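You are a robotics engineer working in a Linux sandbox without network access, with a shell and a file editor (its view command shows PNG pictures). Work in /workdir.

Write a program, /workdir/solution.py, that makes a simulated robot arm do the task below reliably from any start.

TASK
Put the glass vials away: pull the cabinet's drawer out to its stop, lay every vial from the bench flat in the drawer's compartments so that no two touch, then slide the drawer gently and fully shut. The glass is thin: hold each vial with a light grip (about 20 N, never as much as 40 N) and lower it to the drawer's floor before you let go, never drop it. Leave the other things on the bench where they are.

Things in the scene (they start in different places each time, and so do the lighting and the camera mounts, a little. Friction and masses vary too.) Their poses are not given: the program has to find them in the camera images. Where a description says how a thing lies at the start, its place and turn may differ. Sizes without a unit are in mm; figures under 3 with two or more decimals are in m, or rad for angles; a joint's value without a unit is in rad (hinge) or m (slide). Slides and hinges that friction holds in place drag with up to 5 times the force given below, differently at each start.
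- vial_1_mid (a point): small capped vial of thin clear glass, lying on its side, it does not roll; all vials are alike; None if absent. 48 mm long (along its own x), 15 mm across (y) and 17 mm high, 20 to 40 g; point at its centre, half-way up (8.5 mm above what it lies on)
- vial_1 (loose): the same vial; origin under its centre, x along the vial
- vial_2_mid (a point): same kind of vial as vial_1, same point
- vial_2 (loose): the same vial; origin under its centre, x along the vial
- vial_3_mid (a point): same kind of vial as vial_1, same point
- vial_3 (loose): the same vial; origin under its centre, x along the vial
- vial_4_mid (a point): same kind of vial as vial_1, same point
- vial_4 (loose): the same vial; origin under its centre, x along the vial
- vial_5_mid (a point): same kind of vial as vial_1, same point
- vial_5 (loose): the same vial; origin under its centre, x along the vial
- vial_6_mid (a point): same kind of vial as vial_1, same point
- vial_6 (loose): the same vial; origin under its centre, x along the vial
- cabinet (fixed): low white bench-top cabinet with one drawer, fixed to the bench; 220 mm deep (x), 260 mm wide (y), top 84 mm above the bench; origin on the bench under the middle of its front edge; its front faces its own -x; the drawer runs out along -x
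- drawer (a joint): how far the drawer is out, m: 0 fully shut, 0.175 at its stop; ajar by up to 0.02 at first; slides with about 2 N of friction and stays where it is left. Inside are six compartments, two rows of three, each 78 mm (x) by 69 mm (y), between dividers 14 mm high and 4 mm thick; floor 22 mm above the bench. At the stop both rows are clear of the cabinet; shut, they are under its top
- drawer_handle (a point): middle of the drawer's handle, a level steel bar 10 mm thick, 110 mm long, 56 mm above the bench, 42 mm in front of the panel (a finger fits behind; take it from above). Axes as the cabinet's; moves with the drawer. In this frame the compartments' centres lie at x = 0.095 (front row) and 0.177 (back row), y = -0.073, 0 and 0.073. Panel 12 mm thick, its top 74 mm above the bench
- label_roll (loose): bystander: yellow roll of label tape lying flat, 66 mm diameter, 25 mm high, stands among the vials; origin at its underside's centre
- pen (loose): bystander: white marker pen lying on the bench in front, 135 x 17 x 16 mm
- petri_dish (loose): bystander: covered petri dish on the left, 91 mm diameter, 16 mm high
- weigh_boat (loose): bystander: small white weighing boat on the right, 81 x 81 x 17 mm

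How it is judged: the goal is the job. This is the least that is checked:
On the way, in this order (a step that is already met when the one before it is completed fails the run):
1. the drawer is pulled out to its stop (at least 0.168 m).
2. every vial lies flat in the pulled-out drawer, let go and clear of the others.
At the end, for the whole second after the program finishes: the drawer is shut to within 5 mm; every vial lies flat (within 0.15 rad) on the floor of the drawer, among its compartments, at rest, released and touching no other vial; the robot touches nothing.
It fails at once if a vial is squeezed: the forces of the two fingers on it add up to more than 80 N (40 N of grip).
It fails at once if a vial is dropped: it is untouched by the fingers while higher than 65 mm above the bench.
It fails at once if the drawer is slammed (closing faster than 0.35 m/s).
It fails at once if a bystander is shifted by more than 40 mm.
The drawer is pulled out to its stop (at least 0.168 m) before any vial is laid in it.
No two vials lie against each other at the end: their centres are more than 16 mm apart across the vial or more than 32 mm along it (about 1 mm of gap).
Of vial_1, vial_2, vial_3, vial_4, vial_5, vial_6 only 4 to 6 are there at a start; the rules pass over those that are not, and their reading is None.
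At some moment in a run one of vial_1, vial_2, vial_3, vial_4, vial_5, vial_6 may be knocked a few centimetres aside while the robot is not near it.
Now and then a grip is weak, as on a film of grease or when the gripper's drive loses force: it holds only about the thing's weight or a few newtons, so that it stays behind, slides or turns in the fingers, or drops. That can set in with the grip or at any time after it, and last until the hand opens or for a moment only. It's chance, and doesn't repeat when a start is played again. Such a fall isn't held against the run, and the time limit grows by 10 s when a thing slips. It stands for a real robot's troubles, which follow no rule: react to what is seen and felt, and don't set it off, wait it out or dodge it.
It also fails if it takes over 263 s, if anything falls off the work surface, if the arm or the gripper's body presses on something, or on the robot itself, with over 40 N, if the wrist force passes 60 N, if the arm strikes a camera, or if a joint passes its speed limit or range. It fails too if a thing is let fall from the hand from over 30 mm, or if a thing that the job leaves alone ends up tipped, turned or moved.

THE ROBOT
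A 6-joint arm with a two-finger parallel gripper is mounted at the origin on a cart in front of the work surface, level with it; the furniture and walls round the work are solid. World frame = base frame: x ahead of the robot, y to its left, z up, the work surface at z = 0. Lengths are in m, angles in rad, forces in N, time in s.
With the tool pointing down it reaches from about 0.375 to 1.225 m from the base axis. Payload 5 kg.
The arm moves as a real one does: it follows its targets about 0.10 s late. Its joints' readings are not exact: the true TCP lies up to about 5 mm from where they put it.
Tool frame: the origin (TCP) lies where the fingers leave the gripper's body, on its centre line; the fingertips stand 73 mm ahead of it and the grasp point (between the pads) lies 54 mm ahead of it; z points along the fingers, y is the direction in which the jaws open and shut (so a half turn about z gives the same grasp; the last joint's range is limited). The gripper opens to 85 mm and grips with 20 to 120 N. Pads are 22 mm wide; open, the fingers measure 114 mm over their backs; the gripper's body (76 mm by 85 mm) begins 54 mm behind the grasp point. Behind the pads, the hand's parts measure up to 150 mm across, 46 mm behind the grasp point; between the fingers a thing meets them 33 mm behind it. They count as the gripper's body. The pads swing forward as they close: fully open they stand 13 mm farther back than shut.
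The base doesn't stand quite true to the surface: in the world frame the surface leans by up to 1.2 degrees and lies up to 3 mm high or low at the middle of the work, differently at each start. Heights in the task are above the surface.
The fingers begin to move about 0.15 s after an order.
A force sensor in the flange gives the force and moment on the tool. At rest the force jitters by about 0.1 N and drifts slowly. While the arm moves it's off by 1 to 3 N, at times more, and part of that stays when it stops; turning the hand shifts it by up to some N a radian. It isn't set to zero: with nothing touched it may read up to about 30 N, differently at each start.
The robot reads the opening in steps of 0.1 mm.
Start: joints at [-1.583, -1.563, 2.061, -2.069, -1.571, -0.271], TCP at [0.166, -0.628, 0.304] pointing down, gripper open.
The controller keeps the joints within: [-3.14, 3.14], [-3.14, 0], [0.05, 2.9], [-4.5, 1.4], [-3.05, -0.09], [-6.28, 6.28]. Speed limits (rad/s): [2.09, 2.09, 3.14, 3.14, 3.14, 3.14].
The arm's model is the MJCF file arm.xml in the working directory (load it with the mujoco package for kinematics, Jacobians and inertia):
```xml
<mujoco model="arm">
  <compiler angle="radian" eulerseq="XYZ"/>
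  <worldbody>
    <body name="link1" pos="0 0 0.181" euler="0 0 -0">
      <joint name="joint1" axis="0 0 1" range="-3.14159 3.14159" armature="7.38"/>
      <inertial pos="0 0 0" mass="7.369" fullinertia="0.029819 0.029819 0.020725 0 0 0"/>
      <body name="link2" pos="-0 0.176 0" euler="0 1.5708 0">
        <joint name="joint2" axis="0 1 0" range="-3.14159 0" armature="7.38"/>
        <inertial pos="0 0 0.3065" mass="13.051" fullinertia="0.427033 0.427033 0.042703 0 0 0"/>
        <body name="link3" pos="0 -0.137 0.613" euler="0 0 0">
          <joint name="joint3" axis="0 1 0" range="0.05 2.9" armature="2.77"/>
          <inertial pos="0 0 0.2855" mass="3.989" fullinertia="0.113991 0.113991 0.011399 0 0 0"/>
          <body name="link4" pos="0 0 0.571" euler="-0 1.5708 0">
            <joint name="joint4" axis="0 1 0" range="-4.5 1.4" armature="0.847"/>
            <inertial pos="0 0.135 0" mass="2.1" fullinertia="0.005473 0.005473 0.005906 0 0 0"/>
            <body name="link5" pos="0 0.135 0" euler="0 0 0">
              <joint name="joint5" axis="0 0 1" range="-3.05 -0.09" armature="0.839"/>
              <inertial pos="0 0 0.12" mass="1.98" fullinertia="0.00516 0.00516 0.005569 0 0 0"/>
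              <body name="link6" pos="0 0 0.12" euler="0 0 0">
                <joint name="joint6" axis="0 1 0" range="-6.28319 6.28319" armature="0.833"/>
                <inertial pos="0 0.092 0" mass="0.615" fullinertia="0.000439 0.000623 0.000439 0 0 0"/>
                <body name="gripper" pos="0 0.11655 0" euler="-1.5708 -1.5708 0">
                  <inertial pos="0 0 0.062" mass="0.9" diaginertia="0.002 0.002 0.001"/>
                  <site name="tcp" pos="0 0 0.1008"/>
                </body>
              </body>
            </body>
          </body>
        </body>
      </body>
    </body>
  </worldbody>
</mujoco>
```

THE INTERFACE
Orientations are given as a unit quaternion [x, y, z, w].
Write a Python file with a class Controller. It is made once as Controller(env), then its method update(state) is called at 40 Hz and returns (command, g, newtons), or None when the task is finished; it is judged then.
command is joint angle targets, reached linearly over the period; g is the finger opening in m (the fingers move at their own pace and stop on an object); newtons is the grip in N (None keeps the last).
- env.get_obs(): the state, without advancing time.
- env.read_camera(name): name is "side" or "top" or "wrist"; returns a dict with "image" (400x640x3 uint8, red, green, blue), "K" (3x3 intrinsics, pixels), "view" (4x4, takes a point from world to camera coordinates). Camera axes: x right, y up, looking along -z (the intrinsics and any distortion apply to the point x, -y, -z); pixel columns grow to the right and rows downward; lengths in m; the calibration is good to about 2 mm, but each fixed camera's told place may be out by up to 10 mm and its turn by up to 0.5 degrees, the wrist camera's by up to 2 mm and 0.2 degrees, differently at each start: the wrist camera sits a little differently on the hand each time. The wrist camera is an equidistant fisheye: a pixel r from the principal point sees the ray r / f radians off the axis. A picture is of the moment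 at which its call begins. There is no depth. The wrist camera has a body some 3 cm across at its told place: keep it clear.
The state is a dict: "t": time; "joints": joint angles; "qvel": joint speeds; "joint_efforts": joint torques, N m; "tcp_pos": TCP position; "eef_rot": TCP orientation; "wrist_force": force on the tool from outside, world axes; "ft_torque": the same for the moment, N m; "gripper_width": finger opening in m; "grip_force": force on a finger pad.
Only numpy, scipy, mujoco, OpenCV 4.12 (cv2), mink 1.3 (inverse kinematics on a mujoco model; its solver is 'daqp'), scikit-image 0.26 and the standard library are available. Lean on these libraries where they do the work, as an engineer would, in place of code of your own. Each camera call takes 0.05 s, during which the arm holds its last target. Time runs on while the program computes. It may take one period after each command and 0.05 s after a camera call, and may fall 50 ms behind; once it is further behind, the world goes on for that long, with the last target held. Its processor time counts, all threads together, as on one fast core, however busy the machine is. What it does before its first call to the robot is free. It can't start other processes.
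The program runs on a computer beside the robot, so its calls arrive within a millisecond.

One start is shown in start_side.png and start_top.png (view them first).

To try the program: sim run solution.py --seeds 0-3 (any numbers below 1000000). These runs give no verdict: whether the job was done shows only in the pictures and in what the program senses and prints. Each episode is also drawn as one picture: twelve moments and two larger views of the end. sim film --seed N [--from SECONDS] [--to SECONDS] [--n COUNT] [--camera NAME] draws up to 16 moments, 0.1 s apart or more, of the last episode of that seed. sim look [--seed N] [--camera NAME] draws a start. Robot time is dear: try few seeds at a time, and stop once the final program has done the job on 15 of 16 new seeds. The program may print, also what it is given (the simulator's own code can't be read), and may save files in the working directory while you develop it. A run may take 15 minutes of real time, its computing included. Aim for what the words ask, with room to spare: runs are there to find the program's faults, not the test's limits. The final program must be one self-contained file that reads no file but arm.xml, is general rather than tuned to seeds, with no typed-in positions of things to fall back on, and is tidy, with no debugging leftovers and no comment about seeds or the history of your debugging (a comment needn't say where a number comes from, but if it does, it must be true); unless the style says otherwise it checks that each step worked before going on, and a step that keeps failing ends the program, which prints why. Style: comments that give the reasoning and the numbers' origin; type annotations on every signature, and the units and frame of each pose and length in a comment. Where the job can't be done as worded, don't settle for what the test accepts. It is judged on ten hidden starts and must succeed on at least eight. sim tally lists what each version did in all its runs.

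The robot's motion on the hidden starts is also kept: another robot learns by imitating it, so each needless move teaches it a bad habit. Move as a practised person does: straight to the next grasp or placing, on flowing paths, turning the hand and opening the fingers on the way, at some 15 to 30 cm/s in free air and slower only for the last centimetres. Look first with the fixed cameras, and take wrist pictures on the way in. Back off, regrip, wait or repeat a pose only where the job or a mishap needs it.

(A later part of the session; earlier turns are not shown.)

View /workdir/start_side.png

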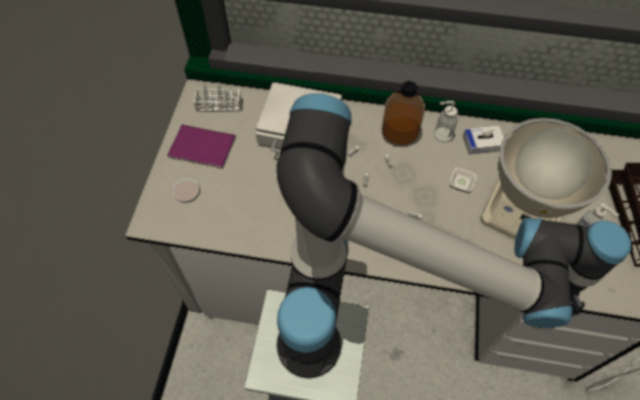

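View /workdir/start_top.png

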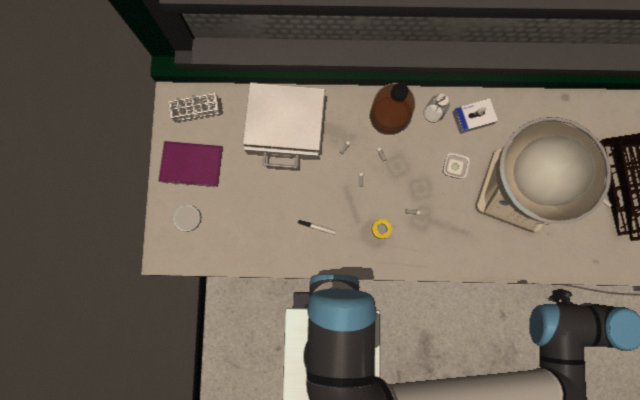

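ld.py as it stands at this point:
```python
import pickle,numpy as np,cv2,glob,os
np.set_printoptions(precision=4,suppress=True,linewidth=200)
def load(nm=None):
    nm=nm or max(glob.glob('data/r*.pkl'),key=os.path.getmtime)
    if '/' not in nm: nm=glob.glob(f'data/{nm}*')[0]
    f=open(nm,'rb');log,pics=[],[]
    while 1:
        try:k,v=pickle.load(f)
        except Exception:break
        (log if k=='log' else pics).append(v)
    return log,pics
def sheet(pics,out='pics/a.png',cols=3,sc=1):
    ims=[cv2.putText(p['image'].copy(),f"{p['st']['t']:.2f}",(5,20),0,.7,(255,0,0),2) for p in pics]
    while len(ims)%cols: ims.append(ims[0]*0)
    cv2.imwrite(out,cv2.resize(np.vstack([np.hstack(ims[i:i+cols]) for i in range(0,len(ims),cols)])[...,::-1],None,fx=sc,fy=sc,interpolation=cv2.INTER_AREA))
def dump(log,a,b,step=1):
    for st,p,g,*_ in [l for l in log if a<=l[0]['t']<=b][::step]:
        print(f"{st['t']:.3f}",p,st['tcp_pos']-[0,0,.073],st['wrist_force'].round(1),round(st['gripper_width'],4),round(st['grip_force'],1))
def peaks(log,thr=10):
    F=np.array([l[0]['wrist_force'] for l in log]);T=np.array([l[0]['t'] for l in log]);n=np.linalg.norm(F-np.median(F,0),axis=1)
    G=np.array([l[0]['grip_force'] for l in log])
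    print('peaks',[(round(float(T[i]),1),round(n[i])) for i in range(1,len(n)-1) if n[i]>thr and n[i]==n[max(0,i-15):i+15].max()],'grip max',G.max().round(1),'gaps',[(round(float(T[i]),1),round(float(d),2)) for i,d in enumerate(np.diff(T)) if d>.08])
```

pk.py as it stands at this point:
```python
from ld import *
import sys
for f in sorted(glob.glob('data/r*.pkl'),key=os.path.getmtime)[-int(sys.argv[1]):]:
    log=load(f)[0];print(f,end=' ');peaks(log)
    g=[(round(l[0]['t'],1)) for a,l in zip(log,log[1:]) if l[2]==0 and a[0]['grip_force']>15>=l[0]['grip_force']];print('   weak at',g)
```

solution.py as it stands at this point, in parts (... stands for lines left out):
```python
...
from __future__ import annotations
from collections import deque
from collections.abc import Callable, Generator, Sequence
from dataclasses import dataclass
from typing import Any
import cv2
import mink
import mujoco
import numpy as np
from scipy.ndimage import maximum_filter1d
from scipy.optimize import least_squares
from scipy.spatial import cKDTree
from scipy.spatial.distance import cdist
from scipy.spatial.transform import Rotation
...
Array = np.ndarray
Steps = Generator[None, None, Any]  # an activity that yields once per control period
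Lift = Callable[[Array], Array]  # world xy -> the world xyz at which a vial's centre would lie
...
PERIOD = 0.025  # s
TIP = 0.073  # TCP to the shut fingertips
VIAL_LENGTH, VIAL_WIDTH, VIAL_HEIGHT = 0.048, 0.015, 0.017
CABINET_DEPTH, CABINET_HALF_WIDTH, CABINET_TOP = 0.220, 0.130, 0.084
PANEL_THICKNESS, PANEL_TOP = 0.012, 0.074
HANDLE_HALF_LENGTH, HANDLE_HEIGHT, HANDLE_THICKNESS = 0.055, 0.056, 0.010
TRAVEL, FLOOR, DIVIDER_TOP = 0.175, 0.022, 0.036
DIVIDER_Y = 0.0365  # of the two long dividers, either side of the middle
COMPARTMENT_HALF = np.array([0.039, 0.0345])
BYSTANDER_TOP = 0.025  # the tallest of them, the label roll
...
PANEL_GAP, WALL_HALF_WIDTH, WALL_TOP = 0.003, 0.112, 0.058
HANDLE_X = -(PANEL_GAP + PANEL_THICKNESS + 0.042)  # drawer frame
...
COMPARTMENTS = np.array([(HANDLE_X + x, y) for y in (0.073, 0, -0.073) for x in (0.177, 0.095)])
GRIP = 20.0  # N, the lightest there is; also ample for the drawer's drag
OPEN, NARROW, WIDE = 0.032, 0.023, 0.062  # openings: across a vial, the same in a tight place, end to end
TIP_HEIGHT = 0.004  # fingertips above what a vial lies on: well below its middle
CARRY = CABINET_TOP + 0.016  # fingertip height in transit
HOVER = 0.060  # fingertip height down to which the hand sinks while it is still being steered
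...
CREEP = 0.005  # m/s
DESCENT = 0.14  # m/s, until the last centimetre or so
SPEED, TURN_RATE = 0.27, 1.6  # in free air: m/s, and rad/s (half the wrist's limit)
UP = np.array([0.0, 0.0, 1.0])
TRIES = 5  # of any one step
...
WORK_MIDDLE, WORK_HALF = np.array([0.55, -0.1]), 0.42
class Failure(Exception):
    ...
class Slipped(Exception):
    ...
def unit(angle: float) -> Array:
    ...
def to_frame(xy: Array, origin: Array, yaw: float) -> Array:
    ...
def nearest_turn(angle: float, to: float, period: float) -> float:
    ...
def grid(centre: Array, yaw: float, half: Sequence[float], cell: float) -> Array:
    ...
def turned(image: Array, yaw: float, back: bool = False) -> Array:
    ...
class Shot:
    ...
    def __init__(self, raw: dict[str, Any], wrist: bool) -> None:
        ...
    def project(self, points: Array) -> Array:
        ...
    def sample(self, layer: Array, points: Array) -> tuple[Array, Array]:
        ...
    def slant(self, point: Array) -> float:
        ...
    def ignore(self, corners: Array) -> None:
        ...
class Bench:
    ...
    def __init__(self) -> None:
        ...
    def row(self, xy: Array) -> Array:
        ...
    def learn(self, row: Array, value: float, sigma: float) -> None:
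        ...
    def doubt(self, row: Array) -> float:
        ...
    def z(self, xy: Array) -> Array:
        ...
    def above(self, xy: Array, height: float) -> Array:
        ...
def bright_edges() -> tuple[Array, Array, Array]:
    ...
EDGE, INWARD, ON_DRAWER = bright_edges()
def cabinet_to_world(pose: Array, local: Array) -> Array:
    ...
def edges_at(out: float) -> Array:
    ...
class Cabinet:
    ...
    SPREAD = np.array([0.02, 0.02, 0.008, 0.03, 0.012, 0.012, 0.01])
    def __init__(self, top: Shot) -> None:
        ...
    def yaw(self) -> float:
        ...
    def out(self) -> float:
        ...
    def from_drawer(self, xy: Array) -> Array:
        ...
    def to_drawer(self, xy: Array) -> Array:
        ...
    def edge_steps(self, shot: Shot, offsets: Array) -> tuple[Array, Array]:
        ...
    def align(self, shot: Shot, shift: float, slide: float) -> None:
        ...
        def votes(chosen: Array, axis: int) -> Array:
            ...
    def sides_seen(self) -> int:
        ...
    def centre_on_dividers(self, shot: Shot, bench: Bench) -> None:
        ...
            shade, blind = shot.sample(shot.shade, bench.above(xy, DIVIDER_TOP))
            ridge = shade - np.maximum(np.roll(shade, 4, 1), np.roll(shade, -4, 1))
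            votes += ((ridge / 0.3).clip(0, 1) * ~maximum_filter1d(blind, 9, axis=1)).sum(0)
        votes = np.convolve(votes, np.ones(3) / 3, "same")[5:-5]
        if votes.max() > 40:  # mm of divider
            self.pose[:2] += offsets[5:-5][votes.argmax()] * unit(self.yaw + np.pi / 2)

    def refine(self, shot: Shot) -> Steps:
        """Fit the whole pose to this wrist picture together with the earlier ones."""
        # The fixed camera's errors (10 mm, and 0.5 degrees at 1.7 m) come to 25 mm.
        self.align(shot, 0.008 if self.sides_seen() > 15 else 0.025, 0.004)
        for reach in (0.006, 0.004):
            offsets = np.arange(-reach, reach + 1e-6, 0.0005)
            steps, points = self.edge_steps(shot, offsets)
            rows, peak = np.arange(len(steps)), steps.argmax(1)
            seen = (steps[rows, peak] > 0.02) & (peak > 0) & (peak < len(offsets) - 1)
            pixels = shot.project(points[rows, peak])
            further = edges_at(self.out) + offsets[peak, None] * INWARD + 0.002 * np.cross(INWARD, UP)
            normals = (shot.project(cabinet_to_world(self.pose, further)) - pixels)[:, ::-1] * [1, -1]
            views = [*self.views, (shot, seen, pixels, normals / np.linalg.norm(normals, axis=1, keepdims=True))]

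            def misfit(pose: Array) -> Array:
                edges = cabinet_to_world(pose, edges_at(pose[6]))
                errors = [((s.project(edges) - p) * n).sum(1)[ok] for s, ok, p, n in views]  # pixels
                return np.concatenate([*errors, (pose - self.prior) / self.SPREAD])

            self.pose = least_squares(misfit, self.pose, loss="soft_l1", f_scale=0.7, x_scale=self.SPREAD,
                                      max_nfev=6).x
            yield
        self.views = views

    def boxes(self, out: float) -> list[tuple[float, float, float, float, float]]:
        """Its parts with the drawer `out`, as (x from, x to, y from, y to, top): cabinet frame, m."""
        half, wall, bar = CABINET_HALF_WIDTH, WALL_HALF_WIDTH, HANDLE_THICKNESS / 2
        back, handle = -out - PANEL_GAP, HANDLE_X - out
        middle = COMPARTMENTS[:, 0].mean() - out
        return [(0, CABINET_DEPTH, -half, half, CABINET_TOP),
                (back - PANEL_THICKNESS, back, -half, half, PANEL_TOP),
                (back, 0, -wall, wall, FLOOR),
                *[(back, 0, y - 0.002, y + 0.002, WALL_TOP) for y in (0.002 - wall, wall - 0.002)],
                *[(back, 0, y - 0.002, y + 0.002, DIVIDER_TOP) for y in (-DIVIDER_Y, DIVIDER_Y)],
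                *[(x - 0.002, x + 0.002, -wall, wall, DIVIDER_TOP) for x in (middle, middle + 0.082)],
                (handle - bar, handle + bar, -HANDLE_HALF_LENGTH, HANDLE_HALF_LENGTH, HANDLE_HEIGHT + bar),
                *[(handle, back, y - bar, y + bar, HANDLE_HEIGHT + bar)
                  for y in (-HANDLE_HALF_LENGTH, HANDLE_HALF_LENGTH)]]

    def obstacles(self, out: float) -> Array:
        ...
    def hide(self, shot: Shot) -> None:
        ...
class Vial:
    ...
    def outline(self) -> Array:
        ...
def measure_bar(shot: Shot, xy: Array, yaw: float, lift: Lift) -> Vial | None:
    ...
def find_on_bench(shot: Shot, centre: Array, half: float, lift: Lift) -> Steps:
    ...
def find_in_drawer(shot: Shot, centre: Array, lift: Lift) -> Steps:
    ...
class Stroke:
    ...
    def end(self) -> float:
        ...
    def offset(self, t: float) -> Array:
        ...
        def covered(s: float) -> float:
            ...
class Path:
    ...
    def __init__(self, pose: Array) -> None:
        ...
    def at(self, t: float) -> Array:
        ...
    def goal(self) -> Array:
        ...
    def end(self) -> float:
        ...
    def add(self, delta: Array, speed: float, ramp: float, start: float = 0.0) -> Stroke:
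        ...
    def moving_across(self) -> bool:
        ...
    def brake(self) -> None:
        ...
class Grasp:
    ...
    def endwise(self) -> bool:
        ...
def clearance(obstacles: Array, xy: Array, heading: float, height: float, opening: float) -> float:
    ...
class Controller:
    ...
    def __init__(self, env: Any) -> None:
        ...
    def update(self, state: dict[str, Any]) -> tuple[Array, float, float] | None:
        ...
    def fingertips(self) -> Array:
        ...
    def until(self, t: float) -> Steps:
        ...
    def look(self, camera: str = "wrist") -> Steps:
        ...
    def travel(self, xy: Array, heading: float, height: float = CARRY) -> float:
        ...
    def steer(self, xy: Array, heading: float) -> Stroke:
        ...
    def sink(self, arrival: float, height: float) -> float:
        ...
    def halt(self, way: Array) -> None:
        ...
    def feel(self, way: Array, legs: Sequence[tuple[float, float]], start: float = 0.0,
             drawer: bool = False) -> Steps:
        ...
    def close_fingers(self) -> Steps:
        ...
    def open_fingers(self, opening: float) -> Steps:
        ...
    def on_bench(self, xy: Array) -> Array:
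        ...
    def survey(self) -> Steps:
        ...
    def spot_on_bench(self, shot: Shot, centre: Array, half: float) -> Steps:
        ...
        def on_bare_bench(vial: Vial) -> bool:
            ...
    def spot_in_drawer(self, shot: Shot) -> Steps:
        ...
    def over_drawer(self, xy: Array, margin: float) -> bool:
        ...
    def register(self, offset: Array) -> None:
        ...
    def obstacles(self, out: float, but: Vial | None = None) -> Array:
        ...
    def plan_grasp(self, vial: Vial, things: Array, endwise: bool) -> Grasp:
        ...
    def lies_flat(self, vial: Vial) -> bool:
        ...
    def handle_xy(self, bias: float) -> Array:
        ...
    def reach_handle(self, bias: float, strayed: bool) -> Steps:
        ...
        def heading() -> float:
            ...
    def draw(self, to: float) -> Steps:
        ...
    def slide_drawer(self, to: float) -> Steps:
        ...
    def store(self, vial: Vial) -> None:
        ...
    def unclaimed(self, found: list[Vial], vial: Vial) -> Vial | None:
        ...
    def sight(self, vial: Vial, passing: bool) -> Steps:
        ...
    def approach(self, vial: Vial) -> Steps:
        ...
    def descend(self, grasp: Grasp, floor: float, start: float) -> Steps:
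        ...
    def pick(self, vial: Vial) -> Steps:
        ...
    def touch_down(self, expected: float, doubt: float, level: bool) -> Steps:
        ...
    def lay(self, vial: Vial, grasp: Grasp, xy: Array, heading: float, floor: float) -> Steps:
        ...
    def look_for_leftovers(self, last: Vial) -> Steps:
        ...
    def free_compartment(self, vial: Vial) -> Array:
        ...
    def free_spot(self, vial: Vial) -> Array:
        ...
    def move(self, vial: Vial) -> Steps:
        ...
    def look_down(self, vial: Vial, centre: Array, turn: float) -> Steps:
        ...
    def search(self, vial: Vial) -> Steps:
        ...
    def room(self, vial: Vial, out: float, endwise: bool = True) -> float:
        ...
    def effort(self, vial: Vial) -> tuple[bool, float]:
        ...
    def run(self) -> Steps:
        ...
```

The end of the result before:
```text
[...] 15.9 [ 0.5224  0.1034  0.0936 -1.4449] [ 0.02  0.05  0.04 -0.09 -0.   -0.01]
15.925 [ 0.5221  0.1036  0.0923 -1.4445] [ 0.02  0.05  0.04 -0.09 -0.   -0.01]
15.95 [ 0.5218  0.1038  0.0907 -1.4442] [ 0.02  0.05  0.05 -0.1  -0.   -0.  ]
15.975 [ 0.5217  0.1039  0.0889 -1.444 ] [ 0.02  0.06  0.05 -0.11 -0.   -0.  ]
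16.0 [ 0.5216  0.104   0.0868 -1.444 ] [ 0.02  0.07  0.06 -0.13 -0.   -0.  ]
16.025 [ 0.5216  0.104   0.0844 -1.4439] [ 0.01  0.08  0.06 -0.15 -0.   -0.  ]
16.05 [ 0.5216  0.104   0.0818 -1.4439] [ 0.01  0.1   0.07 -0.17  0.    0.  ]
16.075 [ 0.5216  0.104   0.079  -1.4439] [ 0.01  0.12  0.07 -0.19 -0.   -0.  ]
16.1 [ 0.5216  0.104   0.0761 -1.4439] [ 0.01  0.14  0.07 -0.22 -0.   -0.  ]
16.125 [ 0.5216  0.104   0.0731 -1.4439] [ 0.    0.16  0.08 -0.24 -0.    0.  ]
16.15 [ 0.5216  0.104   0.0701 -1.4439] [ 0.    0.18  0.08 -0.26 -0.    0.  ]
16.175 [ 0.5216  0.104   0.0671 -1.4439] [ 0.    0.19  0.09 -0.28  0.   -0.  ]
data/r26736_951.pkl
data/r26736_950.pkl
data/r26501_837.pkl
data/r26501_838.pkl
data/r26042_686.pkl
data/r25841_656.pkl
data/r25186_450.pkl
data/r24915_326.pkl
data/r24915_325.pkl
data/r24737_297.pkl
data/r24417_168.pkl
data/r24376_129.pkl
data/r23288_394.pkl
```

```bash
cd /workdir && cat > lag.py <<'EOF'
from ld import *
import solution as S, mujoco
from scipy.spatial.transform import Rotation as Ro
def run(g):
    try:
        while 1: next(g)
    except StopIteration as e: return e.value
m=mujoco.MjModel.from_xml_path('arm.xml');d=mujoco.MjData(m)
def fk(q):
    d.qpos[:]=q;mujoco.mj_kinematics(m,d);T=np.eye(4);T[:3,3]=d.site_xpos[0];T[:3,:3]=d.site_xmat[0].reshape(3,3);return T
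def lagged(p,tau):
    q,v=np.array(p['st']['joints']),np.array(p['st']['qvel'])
    return dict(p,view=np.array(p['view'])@fk(q)@np.linalg.inv(fk(q-tau*v)))
if __name__=='__main__':
  for nm in sorted(glob.glob('data/r*.pkl'),key=os.path.getmtime)[::-1][:11]:
    log,pics=load(nm)
    if len(log)<600 or len(log[0])<5: continue
    P=np.array([l[4] for l in log if l[4] is not None]);T=np.array([l[0]['t'] for l in log if l[4] is not None])
    ch=T[1:][np.abs(np.diff(P[:,4]))>0]
    W=[p for p in pics if p['name']=='wrist' and ch[0]-.05<p['st']['t']<ch[-1]+.01]
    G=np.array([l[0]['grip_force'] for l in log]);TT=np.array([l[0]['t'] for l in log])
    print(nm,len(W),'final',P[-1],'speed',[np.round(np.abs(p['st']['qvel']).max(),2) for p in W])
    for tau in (-.01,0,.01,.02,.03,.04):
        c=S.Cabinet(S.Shot(pics[0],False))
        for p in W: run(c.refine(S.Shot(lagged(p,tau),True)))
        e=S.cabinet_to_world(c.pose,S.edges_at(c.out))
        r=np.concatenate([((s.project(e)-p)*n).sum(1)[ok] for s,ok,p,n in c.views])
        print('  ',tau,c.pose,len(r),np.median(np.abs(r)).round(2),np.minimum(np.abs(r),3).mean().round(2))
EOF
python lag.py
```

```text
data/r26736_951.pkl 2 final [ 0.6848  0.0738 -0.0015 -0.0753 -0.0059  0.0081  0.    ] speed [np.float64(1.2), np.float64(0.89)]
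   -0.01 [ 0.6837  0.0798 -0.0014 -0.0675  0.017  -0.0019  0.0117] 100 0.68 0.8
   0 [ 0.6825  0.0766 -0.0024 -0.0768  0.0006  0.0006  0.012 ] 106 0.55 0.84
   0.01 [ 0.6786  0.0739 -0.0032 -0.0864 -0.0467  0.0111  0.0119] 110 0.82 1.09
   0.02 [ 0.6813  0.069  -0.0117 -0.1112 -0.0568 -0.014   0.0132] 112 0.8 1.27
   0.03 [ 0.6683  0.0683  0.0001 -0.0985 -0.1415  0.0488  0.0113] 107 0.77 1.11
   0.04 [ 0.6847  0.0671 -0.0103 -0.1281 -0.0162  0.0149  0.0137] 111 1.95 1.85
data/r26736_950.pkl 3 final [ 0.5917  0.1129  0.0071  0.1268 -0.0407 -0.0015  0.1653] speed [np.float64(1.12), np.float64(1.21), np.float64(0.53)]
   -0.01 [ 0.5857  0.1167  0.0152  0.1424 -0.0657  0.0325  0.0108] 169 1.32 1.51
   0 [ 0.5917  0.1131  0.0068  0.1298 -0.0395 -0.0001  0.0116] 160 1.22 1.31
   0.01 [ 0.5966  0.1082  0.0002  0.1068 -0.0286 -0.0447  0.012 ] 160 0.94 1.21
   0.02 [ 0.6037  0.1088 -0.0046  0.1023  0.0153 -0.0237  0.0135] 168 1.25 1.42
   0.03 [ 0.6098  0.1073 -0.0089  0.0871  0.0446 -0.0212  0.0141] 169 1.64 1.61
   0.04 [ 0.6108  0.1067 -0.0109  0.0801  0.016  -0.0107  0.0147] 162 2.8 2.05
data/r26501_837.pkl 3 final [ 0.6606  0.1628 -0.0055  0.0361  0.0109  0.013   0.    ] speed [np.float64(0.65), np.float64(0.47), np.float64(0.28)]
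   -0.01 [ 0.6603  0.167  -0.0049  0.0352  0.0085  0.0083  0.0107] 205 0.31 0.53
   0 [ 0.6601  0.1657 -0.0055  0.0361  0.0109  0.013   0.0109] 205 0.3 0.57
   0.01 [ 0.6591  0.164  -0.0056  0.037   0.0086  0.0133  0.0111] 208 0.52 0.77
   0.02 [ 0.6599  0.1628 -0.0071  0.0388  0.019   0.0204  0.0113] 204 0.4 0.66
   0.03 [ 0.6585  0.1608 -0.0068  0.0366  0.0123  0.016   0.0115] 207 0.68 0.9
   0.04 [ 0.6579  0.1599 -0.0071  0.0403  0.0116  0.0268  0.0115] 204 0.74 0.92
data/r26501_838.pkl 3 final [ 0.6565  0.1515 -0.0016 -0.0711  0.022  -0.0033  0.    ] speed [np.float64(0.69), np.float64(0.61), np.float64(0.35)]
   -0.01 [ 0.6574  0.156  -0.0008 -0.0726  0.0166 -0.0078  0.0086] 172 0.34 0.52
   0 [ 0.6573  0.1545 -0.0016 -0.0711  0.022  -0.0033  0.0087] 171 0.47 0.56
   0.01 [ 0.6575  0.153  -0.0027 -0.0696  0.0289  0.0022  0.009 ] 171 0.57 0.67
   0.02 [ 0.6585  0.1503 -0.006  -0.0694  0.0366 -0.0083  0.0094] 166 0.51 0.82
   0.03 [ 0.6557  0.1499 -0.0038 -0.0663  0.0228  0.0091  0.0093] 171 0.95 1.12
   0.04 [ 0.6559  0.1472 -0.0076 -0.0681  0.0177 -0.004   0.0097] 166 0.94 1.2
data/r26042_686.pkl 2 final [ 0.6269  0.0883 -0.0019 -0.0579 -0.0029  0.0123  0.    ] speed [np.float64(1.17), np.float64(0.69)]
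   -0.01 [ 0.6267  0.0939 -0.0005 -0.0487  0.0178  0.0025  0.0027] 101 0.68 0.76
   0 [ 0.625   0.0911 -0.0022 -0.059  -0.0083  0.0075  0.0029] 101 0.38 0.57
   0.01 [ 0.6202  0.0879 -0.0024 -0.0705 -0.0616  0.0139  0.0027] 98 0.54 0.8
   0.02 [ 0.6228  0.084  -0.0111 -0.0904 -0.0634 -0.0105  0.0033] 96 0.66 0.99
   0.03 [ 0.6252  0.0862 -0.0049 -0.0696 -0.0035  0.0845  0.0038] 106 0.97 1.44
   0.04 [ 0.6489  0.0714 -0.0125 -0.1129 -0.0038 -0.0155  0.0038] 41 0.64 0.8
data/r25841_656.pkl 3 final [ 0.6953  0.0512 -0.0034 -0.0153 -0.013   0.0058  0.    ] speed [np.float64(1.72), np.float64(2.11), np.float64(1.09)]
   -0.01 [ 0.6859  0.0482  0.0042 -0.0262 -0.032   0.0089  0.0154] 170 0.31 0.57
   0 [ 0.6925  0.0502 -0.0035 -0.0183 -0.0112  0.0024  0.0168] 178 0.38 0.46
   0.01 [ 0.6981  0.0523 -0.011  -0.0076 -0.0019 -0.0011  0.0184] 184 0.25 0.45
   0.02 [ 0.7039  0.0547 -0.0188 -0.0041  0.0118 -0.0142  0.0198] 184 0.41 0.6
   0.03 [ 0.7088  0.0581 -0.028   0.0057  0.0031 -0.0219  0.0217] 193 0.65 0.83
   0.04 [ 0.7147  0.0595 -0.0364  0.0064  0.0169 -0.0427  0.023 ] 186 0.84 0.96
data/r25186_450.pkl 3 final [ 0.6944  0.0354 -0.0033 -0.0161 -0.0191  0.0049  0.175 ] speed [np.float64(1.72), np.float64(1.99), np.float64(1.09)]
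   -0.01 [ 0.686   0.0479  0.0036 -0.0224 -0.0359  0.0142  0.0154] 174 0.51 0.62
   0 [ 0.6911  0.0507 -0.0033 -0.0146 -0.0248  0.0068  0.0168] 180 0.26 0.42
   0.01 [ 0.6969  0.0534 -0.0108 -0.008  -0.0107 -0.0015  0.0183] 183 0.25 0.44
   0.02 [ 0.7023  0.0565 -0.0183 -0.0038 -0.0011 -0.0136  0.0198] 187 0.54 0.6
   0.03 [ 0.7078  0.0597 -0.0266  0.0039  0.0079 -0.0222  0.0213] 186 0.57 0.73
   0.04 [ 0.7135  0.0628 -0.0345  0.0104  0.0207 -0.0317  0.0228] 187 0.68 0.9
data/r24915_326.pkl 3 final [ 0.6348  0.15   -0.0057 -0.0996 -0.0033 -0.0042  0.    ] speed [np.float64(0.73), np.float64(0.68), np.float64(0.29)]
   -0.01 [ 0.6328  0.1517 -0.0045 -0.1001 -0.0106 -0.0068  0.0094] 180 0.39 0.58
   0 [ 0.6332  0.1502 -0.0057 -0.0996 -0.0033 -0.0042  0.0096] 179 0.39 0.55
   0.01 [ 0.6337  0.1487 -0.0071 -0.0978  0.0051  0.0004  0.01  ] 181 0.47 0.69
   0.02 [ 0.6345  0.1469 -0.0087 -0.0965  0.0149  0.0019  0.0104] 185 0.68 0.83
   0.03 [ 0.6343  0.1456 -0.0097 -0.0946  0.0173  0.0067  0.0105] 181 0.83 1.0
   0.04 [ 0.6354  0.1436 -0.0119 -0.0935  0.0288  0.0061  0.0108] 181 0.83 1.13
data/r24915_325.pkl 3 final [ 0.6504  0.1648 -0.0053 -0.0474  0.0056  0.0123  0.    ] speed [np.float64(0.67), np.float64(0.54), np.float64(0.35)]
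   -0.01 [ 0.6487  0.1666 -0.0042 -0.0476  0.0005  0.0116 -0.0019] 186 0.51 0.59
   0 [ 0.6486  0.1649 -0.0053 -0.0474  0.0056  0.0123 -0.0018] 185 0.44 0.57
   0.01 [ 0.6485  0.1623 -0.0077 -0.0486  0.0071  0.0006 -0.0016] 178 0.35 0.46
   0.02 [ 0.6475  0.162  -0.0061 -0.045   0.0098  0.0208 -0.0016] 184 0.48 0.59
   0.03 [ 0.6472  0.1599 -0.0074 -0.0458  0.0108  0.0151 -0.0014] 183 0.65 0.75
   0.04 [ 0.6479  0.1572 -0.0108 -0.0449  0.0196  0.0059 -0.0012] 175 0.59 0.73
data/r24737_297.pkl 2 final [ 0.6466  0.0595 -0.0011  0.011   0.009  -0.0141  0.    ] speed [np.float64(0.88), np.float64(0.58)]
   -0.01 [ 0.6494  0.0621 -0.002   0.0163  0.0467 -0.0254  0.0025] 104 0.79 0.83
   0 [ 0.6454  0.06   -0.0001  0.0127  0.0103 -0.0059  0.0023] 102 0.47 0.49
   0.01 [ 0.6251  0.0575 -0.0025  0.0017 -0.0039  0.0013  0.0041] 76 0.48 0.75
   0.02 [ 0.626   0.0561 -0.0065 -0.0124 -0.0016  0.0025  0.0035] 78 1.5 1.58
   0.03 [ 0.624   0.0529 -0.0031 -0.0133 -0.0005  0.0015  0.0047] 76 0.97 1.5
   0.04 [ 0.6286  0.0496 -0.0167 -0.0235  0.0168  0.0157  0.0052] 80 0.77 1.2
data/r24417_168.pkl 3 final [ 0.6507  0.2221 -0.0067  0.1371  0.0126  0.0082  0.175 ] speed [np.float64(0.61), np.float64(0.49), np.float64(0.27)]
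   -0.01 [ 0.6526  0.2237 -0.0068  0.1344  0.0074  0.0006  0.0034] 202 0.53 0.6
   0 [ 0.6521  0.2223 -0.0067  0.1371  0.0126  0.0082  0.0034] 195 0.43 0.54
   0.01 [ 0.6512  0.2206 -0.0073  0.1363  0.0097  0.0072  0.0035] 204 0.44 0.57
   0.02 [ 0.6505  0.2188 -0.0078  0.138   0.0102  0.0088  0.0037] 203 0.39 0.55
   0.03 [ 0.6499  0.2171 -0.0083  0.1387  0.0117  0.0109  0.0037] 206 0.43 0.53
   0.04 [ 0.6481  0.2154 -0.0084  0.1379  0.0011  0.0108  0.0036] 207 0.28 0.51
```

```bash
cd /workdir && cat > ed.py <<'EOF'
s = open('solution.py').read()
def rep(a, b, n=1):
    global s
    assert s.count(a) == n, (s.count(a), a)
    s = s.replace(a, b)
a = s.index('    def refine(self'); b = s.index('    def boxes(')
s = s[:a] + '''    def match(self, shot: Shot, reach: float) -> tuple[Array, Array, Array]:
        """Find the edges in a picture within `reach` (m) of where the pose puts them; returns which
        edge points were seen, their pixels, and the edges' unit normals in the picture."""
        offsets = np.arange(-reach, reach + 1e-6, 0.0005)
        steps, points = self.edge_steps(shot, offsets)
        rows, peak = np.arange(len(steps)), steps.argmax(1)
        seen = (steps[rows, peak] > 0.02) & (peak > 0) & (peak < len(offsets) - 1)
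        pixels = shot.project(points[rows, peak])
        further = edges_at(self.out) + offsets[peak, None] * INWARD + 0.002 * np.cross(INWARD, UP)
        normals = (shot.project(cabinet_to_world(self.pose, further)) - pixels)[:, ::-1] * [1, -1]
        return seen, pixels, normals / np.linalg.norm(normals, axis=1, keepdims=True)

    def refine(self, shot: Shot) -> Steps:
        """Fit the whole pose to this wrist picture together with the earlier ones."""
        # The fixed camera's errors (10 mm, and 0.5 degrees at 1.7 m) come to 25 mm.
        self.align(shot, 0.008 if self.sides_seen() > 15 else 0.025, 0.004)
        shots = [*(view[0] for view in self.views), shot]
        for reach in (0.006, 0.004):
            # Earlier pictures are matched afresh, so that a poor first match is not kept.
            self.views = [(s, *self.match(s, reach)) for s in shots]

            def misfit(pose: Array) -> Array:
                edges = cabinet_to_world(pose, edges_at(pose[6]))
                errors = [((s.project(edges) - p) * n).sum(1)[ok] for s, ok, p, n in self.views]  # pixels
                return np.concatenate([*errors, np.tile((pose - self.prior) / self.SPREAD, REP)])

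            self.pose = least_squares(misfit, self.pose, loss="soft_l1", f_scale=0.7, x_scale=self.SPREAD,
                                      max_nfev=6).x
            yield

''' + s[b:]
open('sol_t.py', 'w').write(s + '\nREP=1\n')
EOF
python ed.py; cat > fit.py <<'EOF'
from ld import *
import solution as S0, sol_t as S, time
from lag import run
for nm in sorted(glob.glob('data/r*.pkl'),key=os.path.getmtime)[::-1][:11]:
    log,pics=load(nm)
    if len(log)<600 or len(log[0])<5: continue
    P=np.array([l[4] for l in log if l[4] is not None]);T=np.array([l[0]['t'] for l in log if l[4] is not None])
    ch=T[1:][np.abs(np.diff(P[:,4]))>0]
    W=[p for p in pics if p['name']=='wrist' and ch[0]-.05<p['st']['t']<ch[-1]+.01]
    print(nm,len(W),'top',P[0][[0,1,3,6]],'final',P[-1])
    for M,rep in ((S0,1),(S,1),(S,4),(S,12)):
        M.REP=rep
        c=M.Cabinet(M.Shot(pics[0],False)); c.pose[:2]=c.prior[:2]=P[T<ch[0]][-1][:2];t=time.time()
        for p in W: run(c.refine(M.Shot(p,True)))
        e=S.cabinet_to_world(c.pose,S.edges_at(c.out))
        r=np.concatenate([((s.project(e)-p)*n).sum(1)[ok] for s,ok,p,n in c.views])
        print('  ',rep,c.pose,len(r),np.median(np.abs(r)).round(2),np.minimum(np.abs(r),3).mean().round(2),round(time.time()-t,2))
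EOF
python fit.py
```

```text
data/r26736_951.pkl 2 top [ 0.6826  0.0892 -0.1     0.011 ] final [ 0.6848  0.0738 -0.0015 -0.0753 -0.0059  0.0081  0.    ]
   1 [ 0.6817  0.0771 -0.0015 -0.0753 -0.0059  0.0081  0.0118] 104 0.63 0.89 0.07
   1 [ 0.6811  0.0772 -0.0009 -0.0738 -0.0094  0.0124  0.0118] 106 0.66 0.89 0.11
   4 [ 0.6821  0.0768 -0.0021 -0.0769 -0.0042  0.0029  0.0119] 105 0.69 0.9 0.16
   12 [ 0.6824  0.0767 -0.0025 -0.078  -0.0026  0.0005  0.012 ] 105 0.71 0.87 0.11
data/r26736_950.pkl 3 top [0.6093 0.1093 0.125  0.014 ] final [ 0.5917  0.1129  0.0071  0.1268 -0.0407 -0.0015  0.1653]
   1 [ 0.5944  0.1131  0.0055  0.124  -0.0148 -0.0005  0.0121] 174 1.29 1.33 0.16
   1 [ 0.5918  0.1133  0.0058  0.1239 -0.0455 -0.0028  0.0117] 164 1.15 1.34 0.17
   4 [ 0.5942  0.1136  0.0059  0.1225 -0.0177  0.0031  0.0119] 175 1.33 1.29 0.25
   12 [ 0.5959  0.1137  0.0038  0.121  -0.0056 -0.001   0.0123] 179 1.16 1.29 0.19
data/r26501_837.pkl 3 top [0.6546 0.1747 0.025  0.008 ] final [ 0.6606  0.1628 -0.0055  0.0361  0.0109  0.013   0.    ]
   1 [ 0.6601  0.1657 -0.0055  0.0361  0.0109  0.013   0.0109] 205 0.3 0.57 0.12
   1 [ 0.6602  0.1656 -0.0058  0.0379  0.0127  0.0125  0.011 ] 204 0.45 0.63 0.12
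   4 [ 0.6599  0.1657 -0.0054  0.0362  0.0095  0.0132  0.011 ] 203 0.38 0.55 0.13
   12 [ 0.6595  0.1656 -0.005   0.036   0.0075  0.0118  0.0109] 205 0.3 0.58 0.13
data/r26501_838.pkl 3 top [ 0.649  0.15  -0.075  0.008] final [ 0.6565  0.1515 -0.0016 -0.0711  0.022  -0.0033  0.    ]
   1 [ 0.6573  0.1545 -0.0016 -0.0711  0.022  -0.0033  0.0087] 171 0.47 0.56 0.14
   1 [ 0.6575  0.1544 -0.0017 -0.0718  0.023  -0.0041  0.0087] 172 0.3 0.53 0.16
   4 [ 0.657   0.1545 -0.0012 -0.071   0.0193 -0.0026  0.0087] 170 0.38 0.52 0.14
   12 [ 0.6558  0.1548 -0.0004 -0.0705  0.0093 -0.0001  0.0085] 171 0.61 0.61 0.14
data/r26042_686.pkl 2 top [ 0.6296  0.0941 -0.05    0.003 ] final [ 0.6269  0.0883 -0.0019 -0.0579 -0.0029  0.0123  0.    ]
   1 [ 0.6253  0.0914 -0.0019 -0.0579 -0.0029  0.0123  0.0028] 98 0.35 0.54 0.08
   1 [ 0.6254  0.092  -0.0007 -0.0558  0.0034  0.021   0.0028] 99 0.56 0.53 0.09
   4 [ 0.6254  0.0908 -0.0029 -0.0596 -0.0036  0.0031  0.0028] 98 0.5 0.54 0.1
   12 [ 0.6259  0.0907 -0.003  -0.0598 -0.0014  0.0028  0.003 ] 98 0.52 0.6 0.09
data/r25841_656.pkl 3 top [0.694 0.05  0.    0.017] final [ 0.6953  0.0512 -0.0034 -0.0153 -0.013   0.0058  0.    ]
   1 [ 0.6921  0.0502 -0.0032 -0.0159 -0.0132  0.0051  0.0168] 179 0.28 0.45 0.17
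   1 [ 0.6922  0.0501 -0.0032 -0.0171 -0.0123  0.004   0.0168] 175 0.1 0.39 0.19
   4 [ 0.6925  0.05   -0.0031 -0.0183 -0.0084  0.0029  0.0168] 176 0.25 0.41 0.14
   12 [ 0.6929  0.0498 -0.003  -0.0184 -0.0027  0.0024  0.0167] 174 0.44 0.42 0.12
data/r25186_450.pkl 3 top [0.694 0.05  0.    0.017] final [ 0.6944  0.0354 -0.0033 -0.0161 -0.0191  0.0049  0.175 ]
   1 [ 0.6911  0.0508 -0.0033 -0.0134 -0.0258  0.0095  0.0169] 178 0.24 0.4 0.1
   1 [ 0.6914  0.0504 -0.0033 -0.0135 -0.0211  0.0096  0.0167] 178 0.14 0.39 0.12
   4 [ 0.6919  0.05   -0.003  -0.0153 -0.0118  0.0063  0.0166] 177 0.12 0.39 0.18
   12 [ 0.6926  0.0497 -0.0028 -0.0175 -0.0023  0.0024  0.0165] 175 0.5 0.44 0.14
data/r24915_326.pkl 3 top [ 0.6198  0.1548 -0.1     0.007 ] final [ 0.6348  0.15   -0.0057 -0.0996 -0.0033 -0.0042  0.    ]
   1 [ 0.6332  0.1502 -0.0057 -0.0996 -0.0033 -0.0042  0.0096] 179 0.39 0.55 0.11
   1 [ 0.6332  0.1501 -0.0057 -0.099  -0.0029 -0.0047  0.0096] 183 0.53 0.57 0.15
   4 [ 0.6332  0.1502 -0.0057 -0.0994 -0.0025 -0.0038  0.0096] 182 0.47 0.56 0.17
   12 [ 0.6333  0.1502 -0.0056 -0.0994 -0.0015 -0.0032  0.0096] 181 0.46 0.56 0.15
data/r24915_325.pkl 3 top [ 0.6451  0.1654 -0.05   -0.001 ] final [ 0.6504  0.1648 -0.0053 -0.0474  0.0056  0.0123  0.    ]
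   1 [ 0.6486  0.1649 -0.0053 -0.0474  0.0056  0.0123 -0.0018] 185 0.44 0.57 0.13
   1 [ 0.6489  0.164  -0.0069 -0.0503  0.0038 -0.0009 -0.0017] 182 0.44 0.47 0.13
   4 [ 0.6482  0.1652 -0.0045 -0.0474  0.002   0.0158 -0.0018] 188 0.49 0.54 0.15
   12 [ 0.6482  0.1651 -0.0047 -0.0476  0.0019  0.0136 -0.0017] 187 0.58 0.57 0.22
data/r24737_297.pkl 2 top [0.625 0.061 0.    0.002] final [ 0.6466  0.0595 -0.0011  0.011   0.009  -0.0141  0.    ]
   1 [ 0.6456  0.0595 -0.0011  0.011   0.009  -0.0141  0.0023] 103 0.59 0.52 0.06
   1 [ 0.6457  0.0596 -0.0009  0.0123  0.0102 -0.0102  0.0024] 103 0.67 0.55 0.06
   4 [ 0.6448  0.0597 -0.0003  0.0127  0.0031 -0.0085  0.0022] 104 0.56 0.53 0.06
   12 [0.6445 0.0604 0.0012 0.0138 0.0052 0.0004 0.0022] 105 0.66 0.53 0.07
data/r24417_168.pkl 3 top [0.6388 0.234  0.15   0.002 ] final [ 0.6507  0.2221 -0.0067  0.1371  0.0126  0.0082  0.175 ]
   1 [ 0.6521  0.2223 -0.0067  0.1371  0.0126  0.0082  0.0034] 195 0.43 0.54 0.1
   1 [ 0.6518  0.2218 -0.0073  0.1357  0.0077  0.0005  0.0033] 205 0.48 0.51 0.13
   4 [ 0.6516  0.2218 -0.0073  0.135   0.0045 -0.0005  0.0034] 209 0.46 0.5 0.12
   12 [ 0.6511  0.2216 -0.0072  0.1345  0.0002 -0.0026  0.0033] 209 0.42 0.49 0.12
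```

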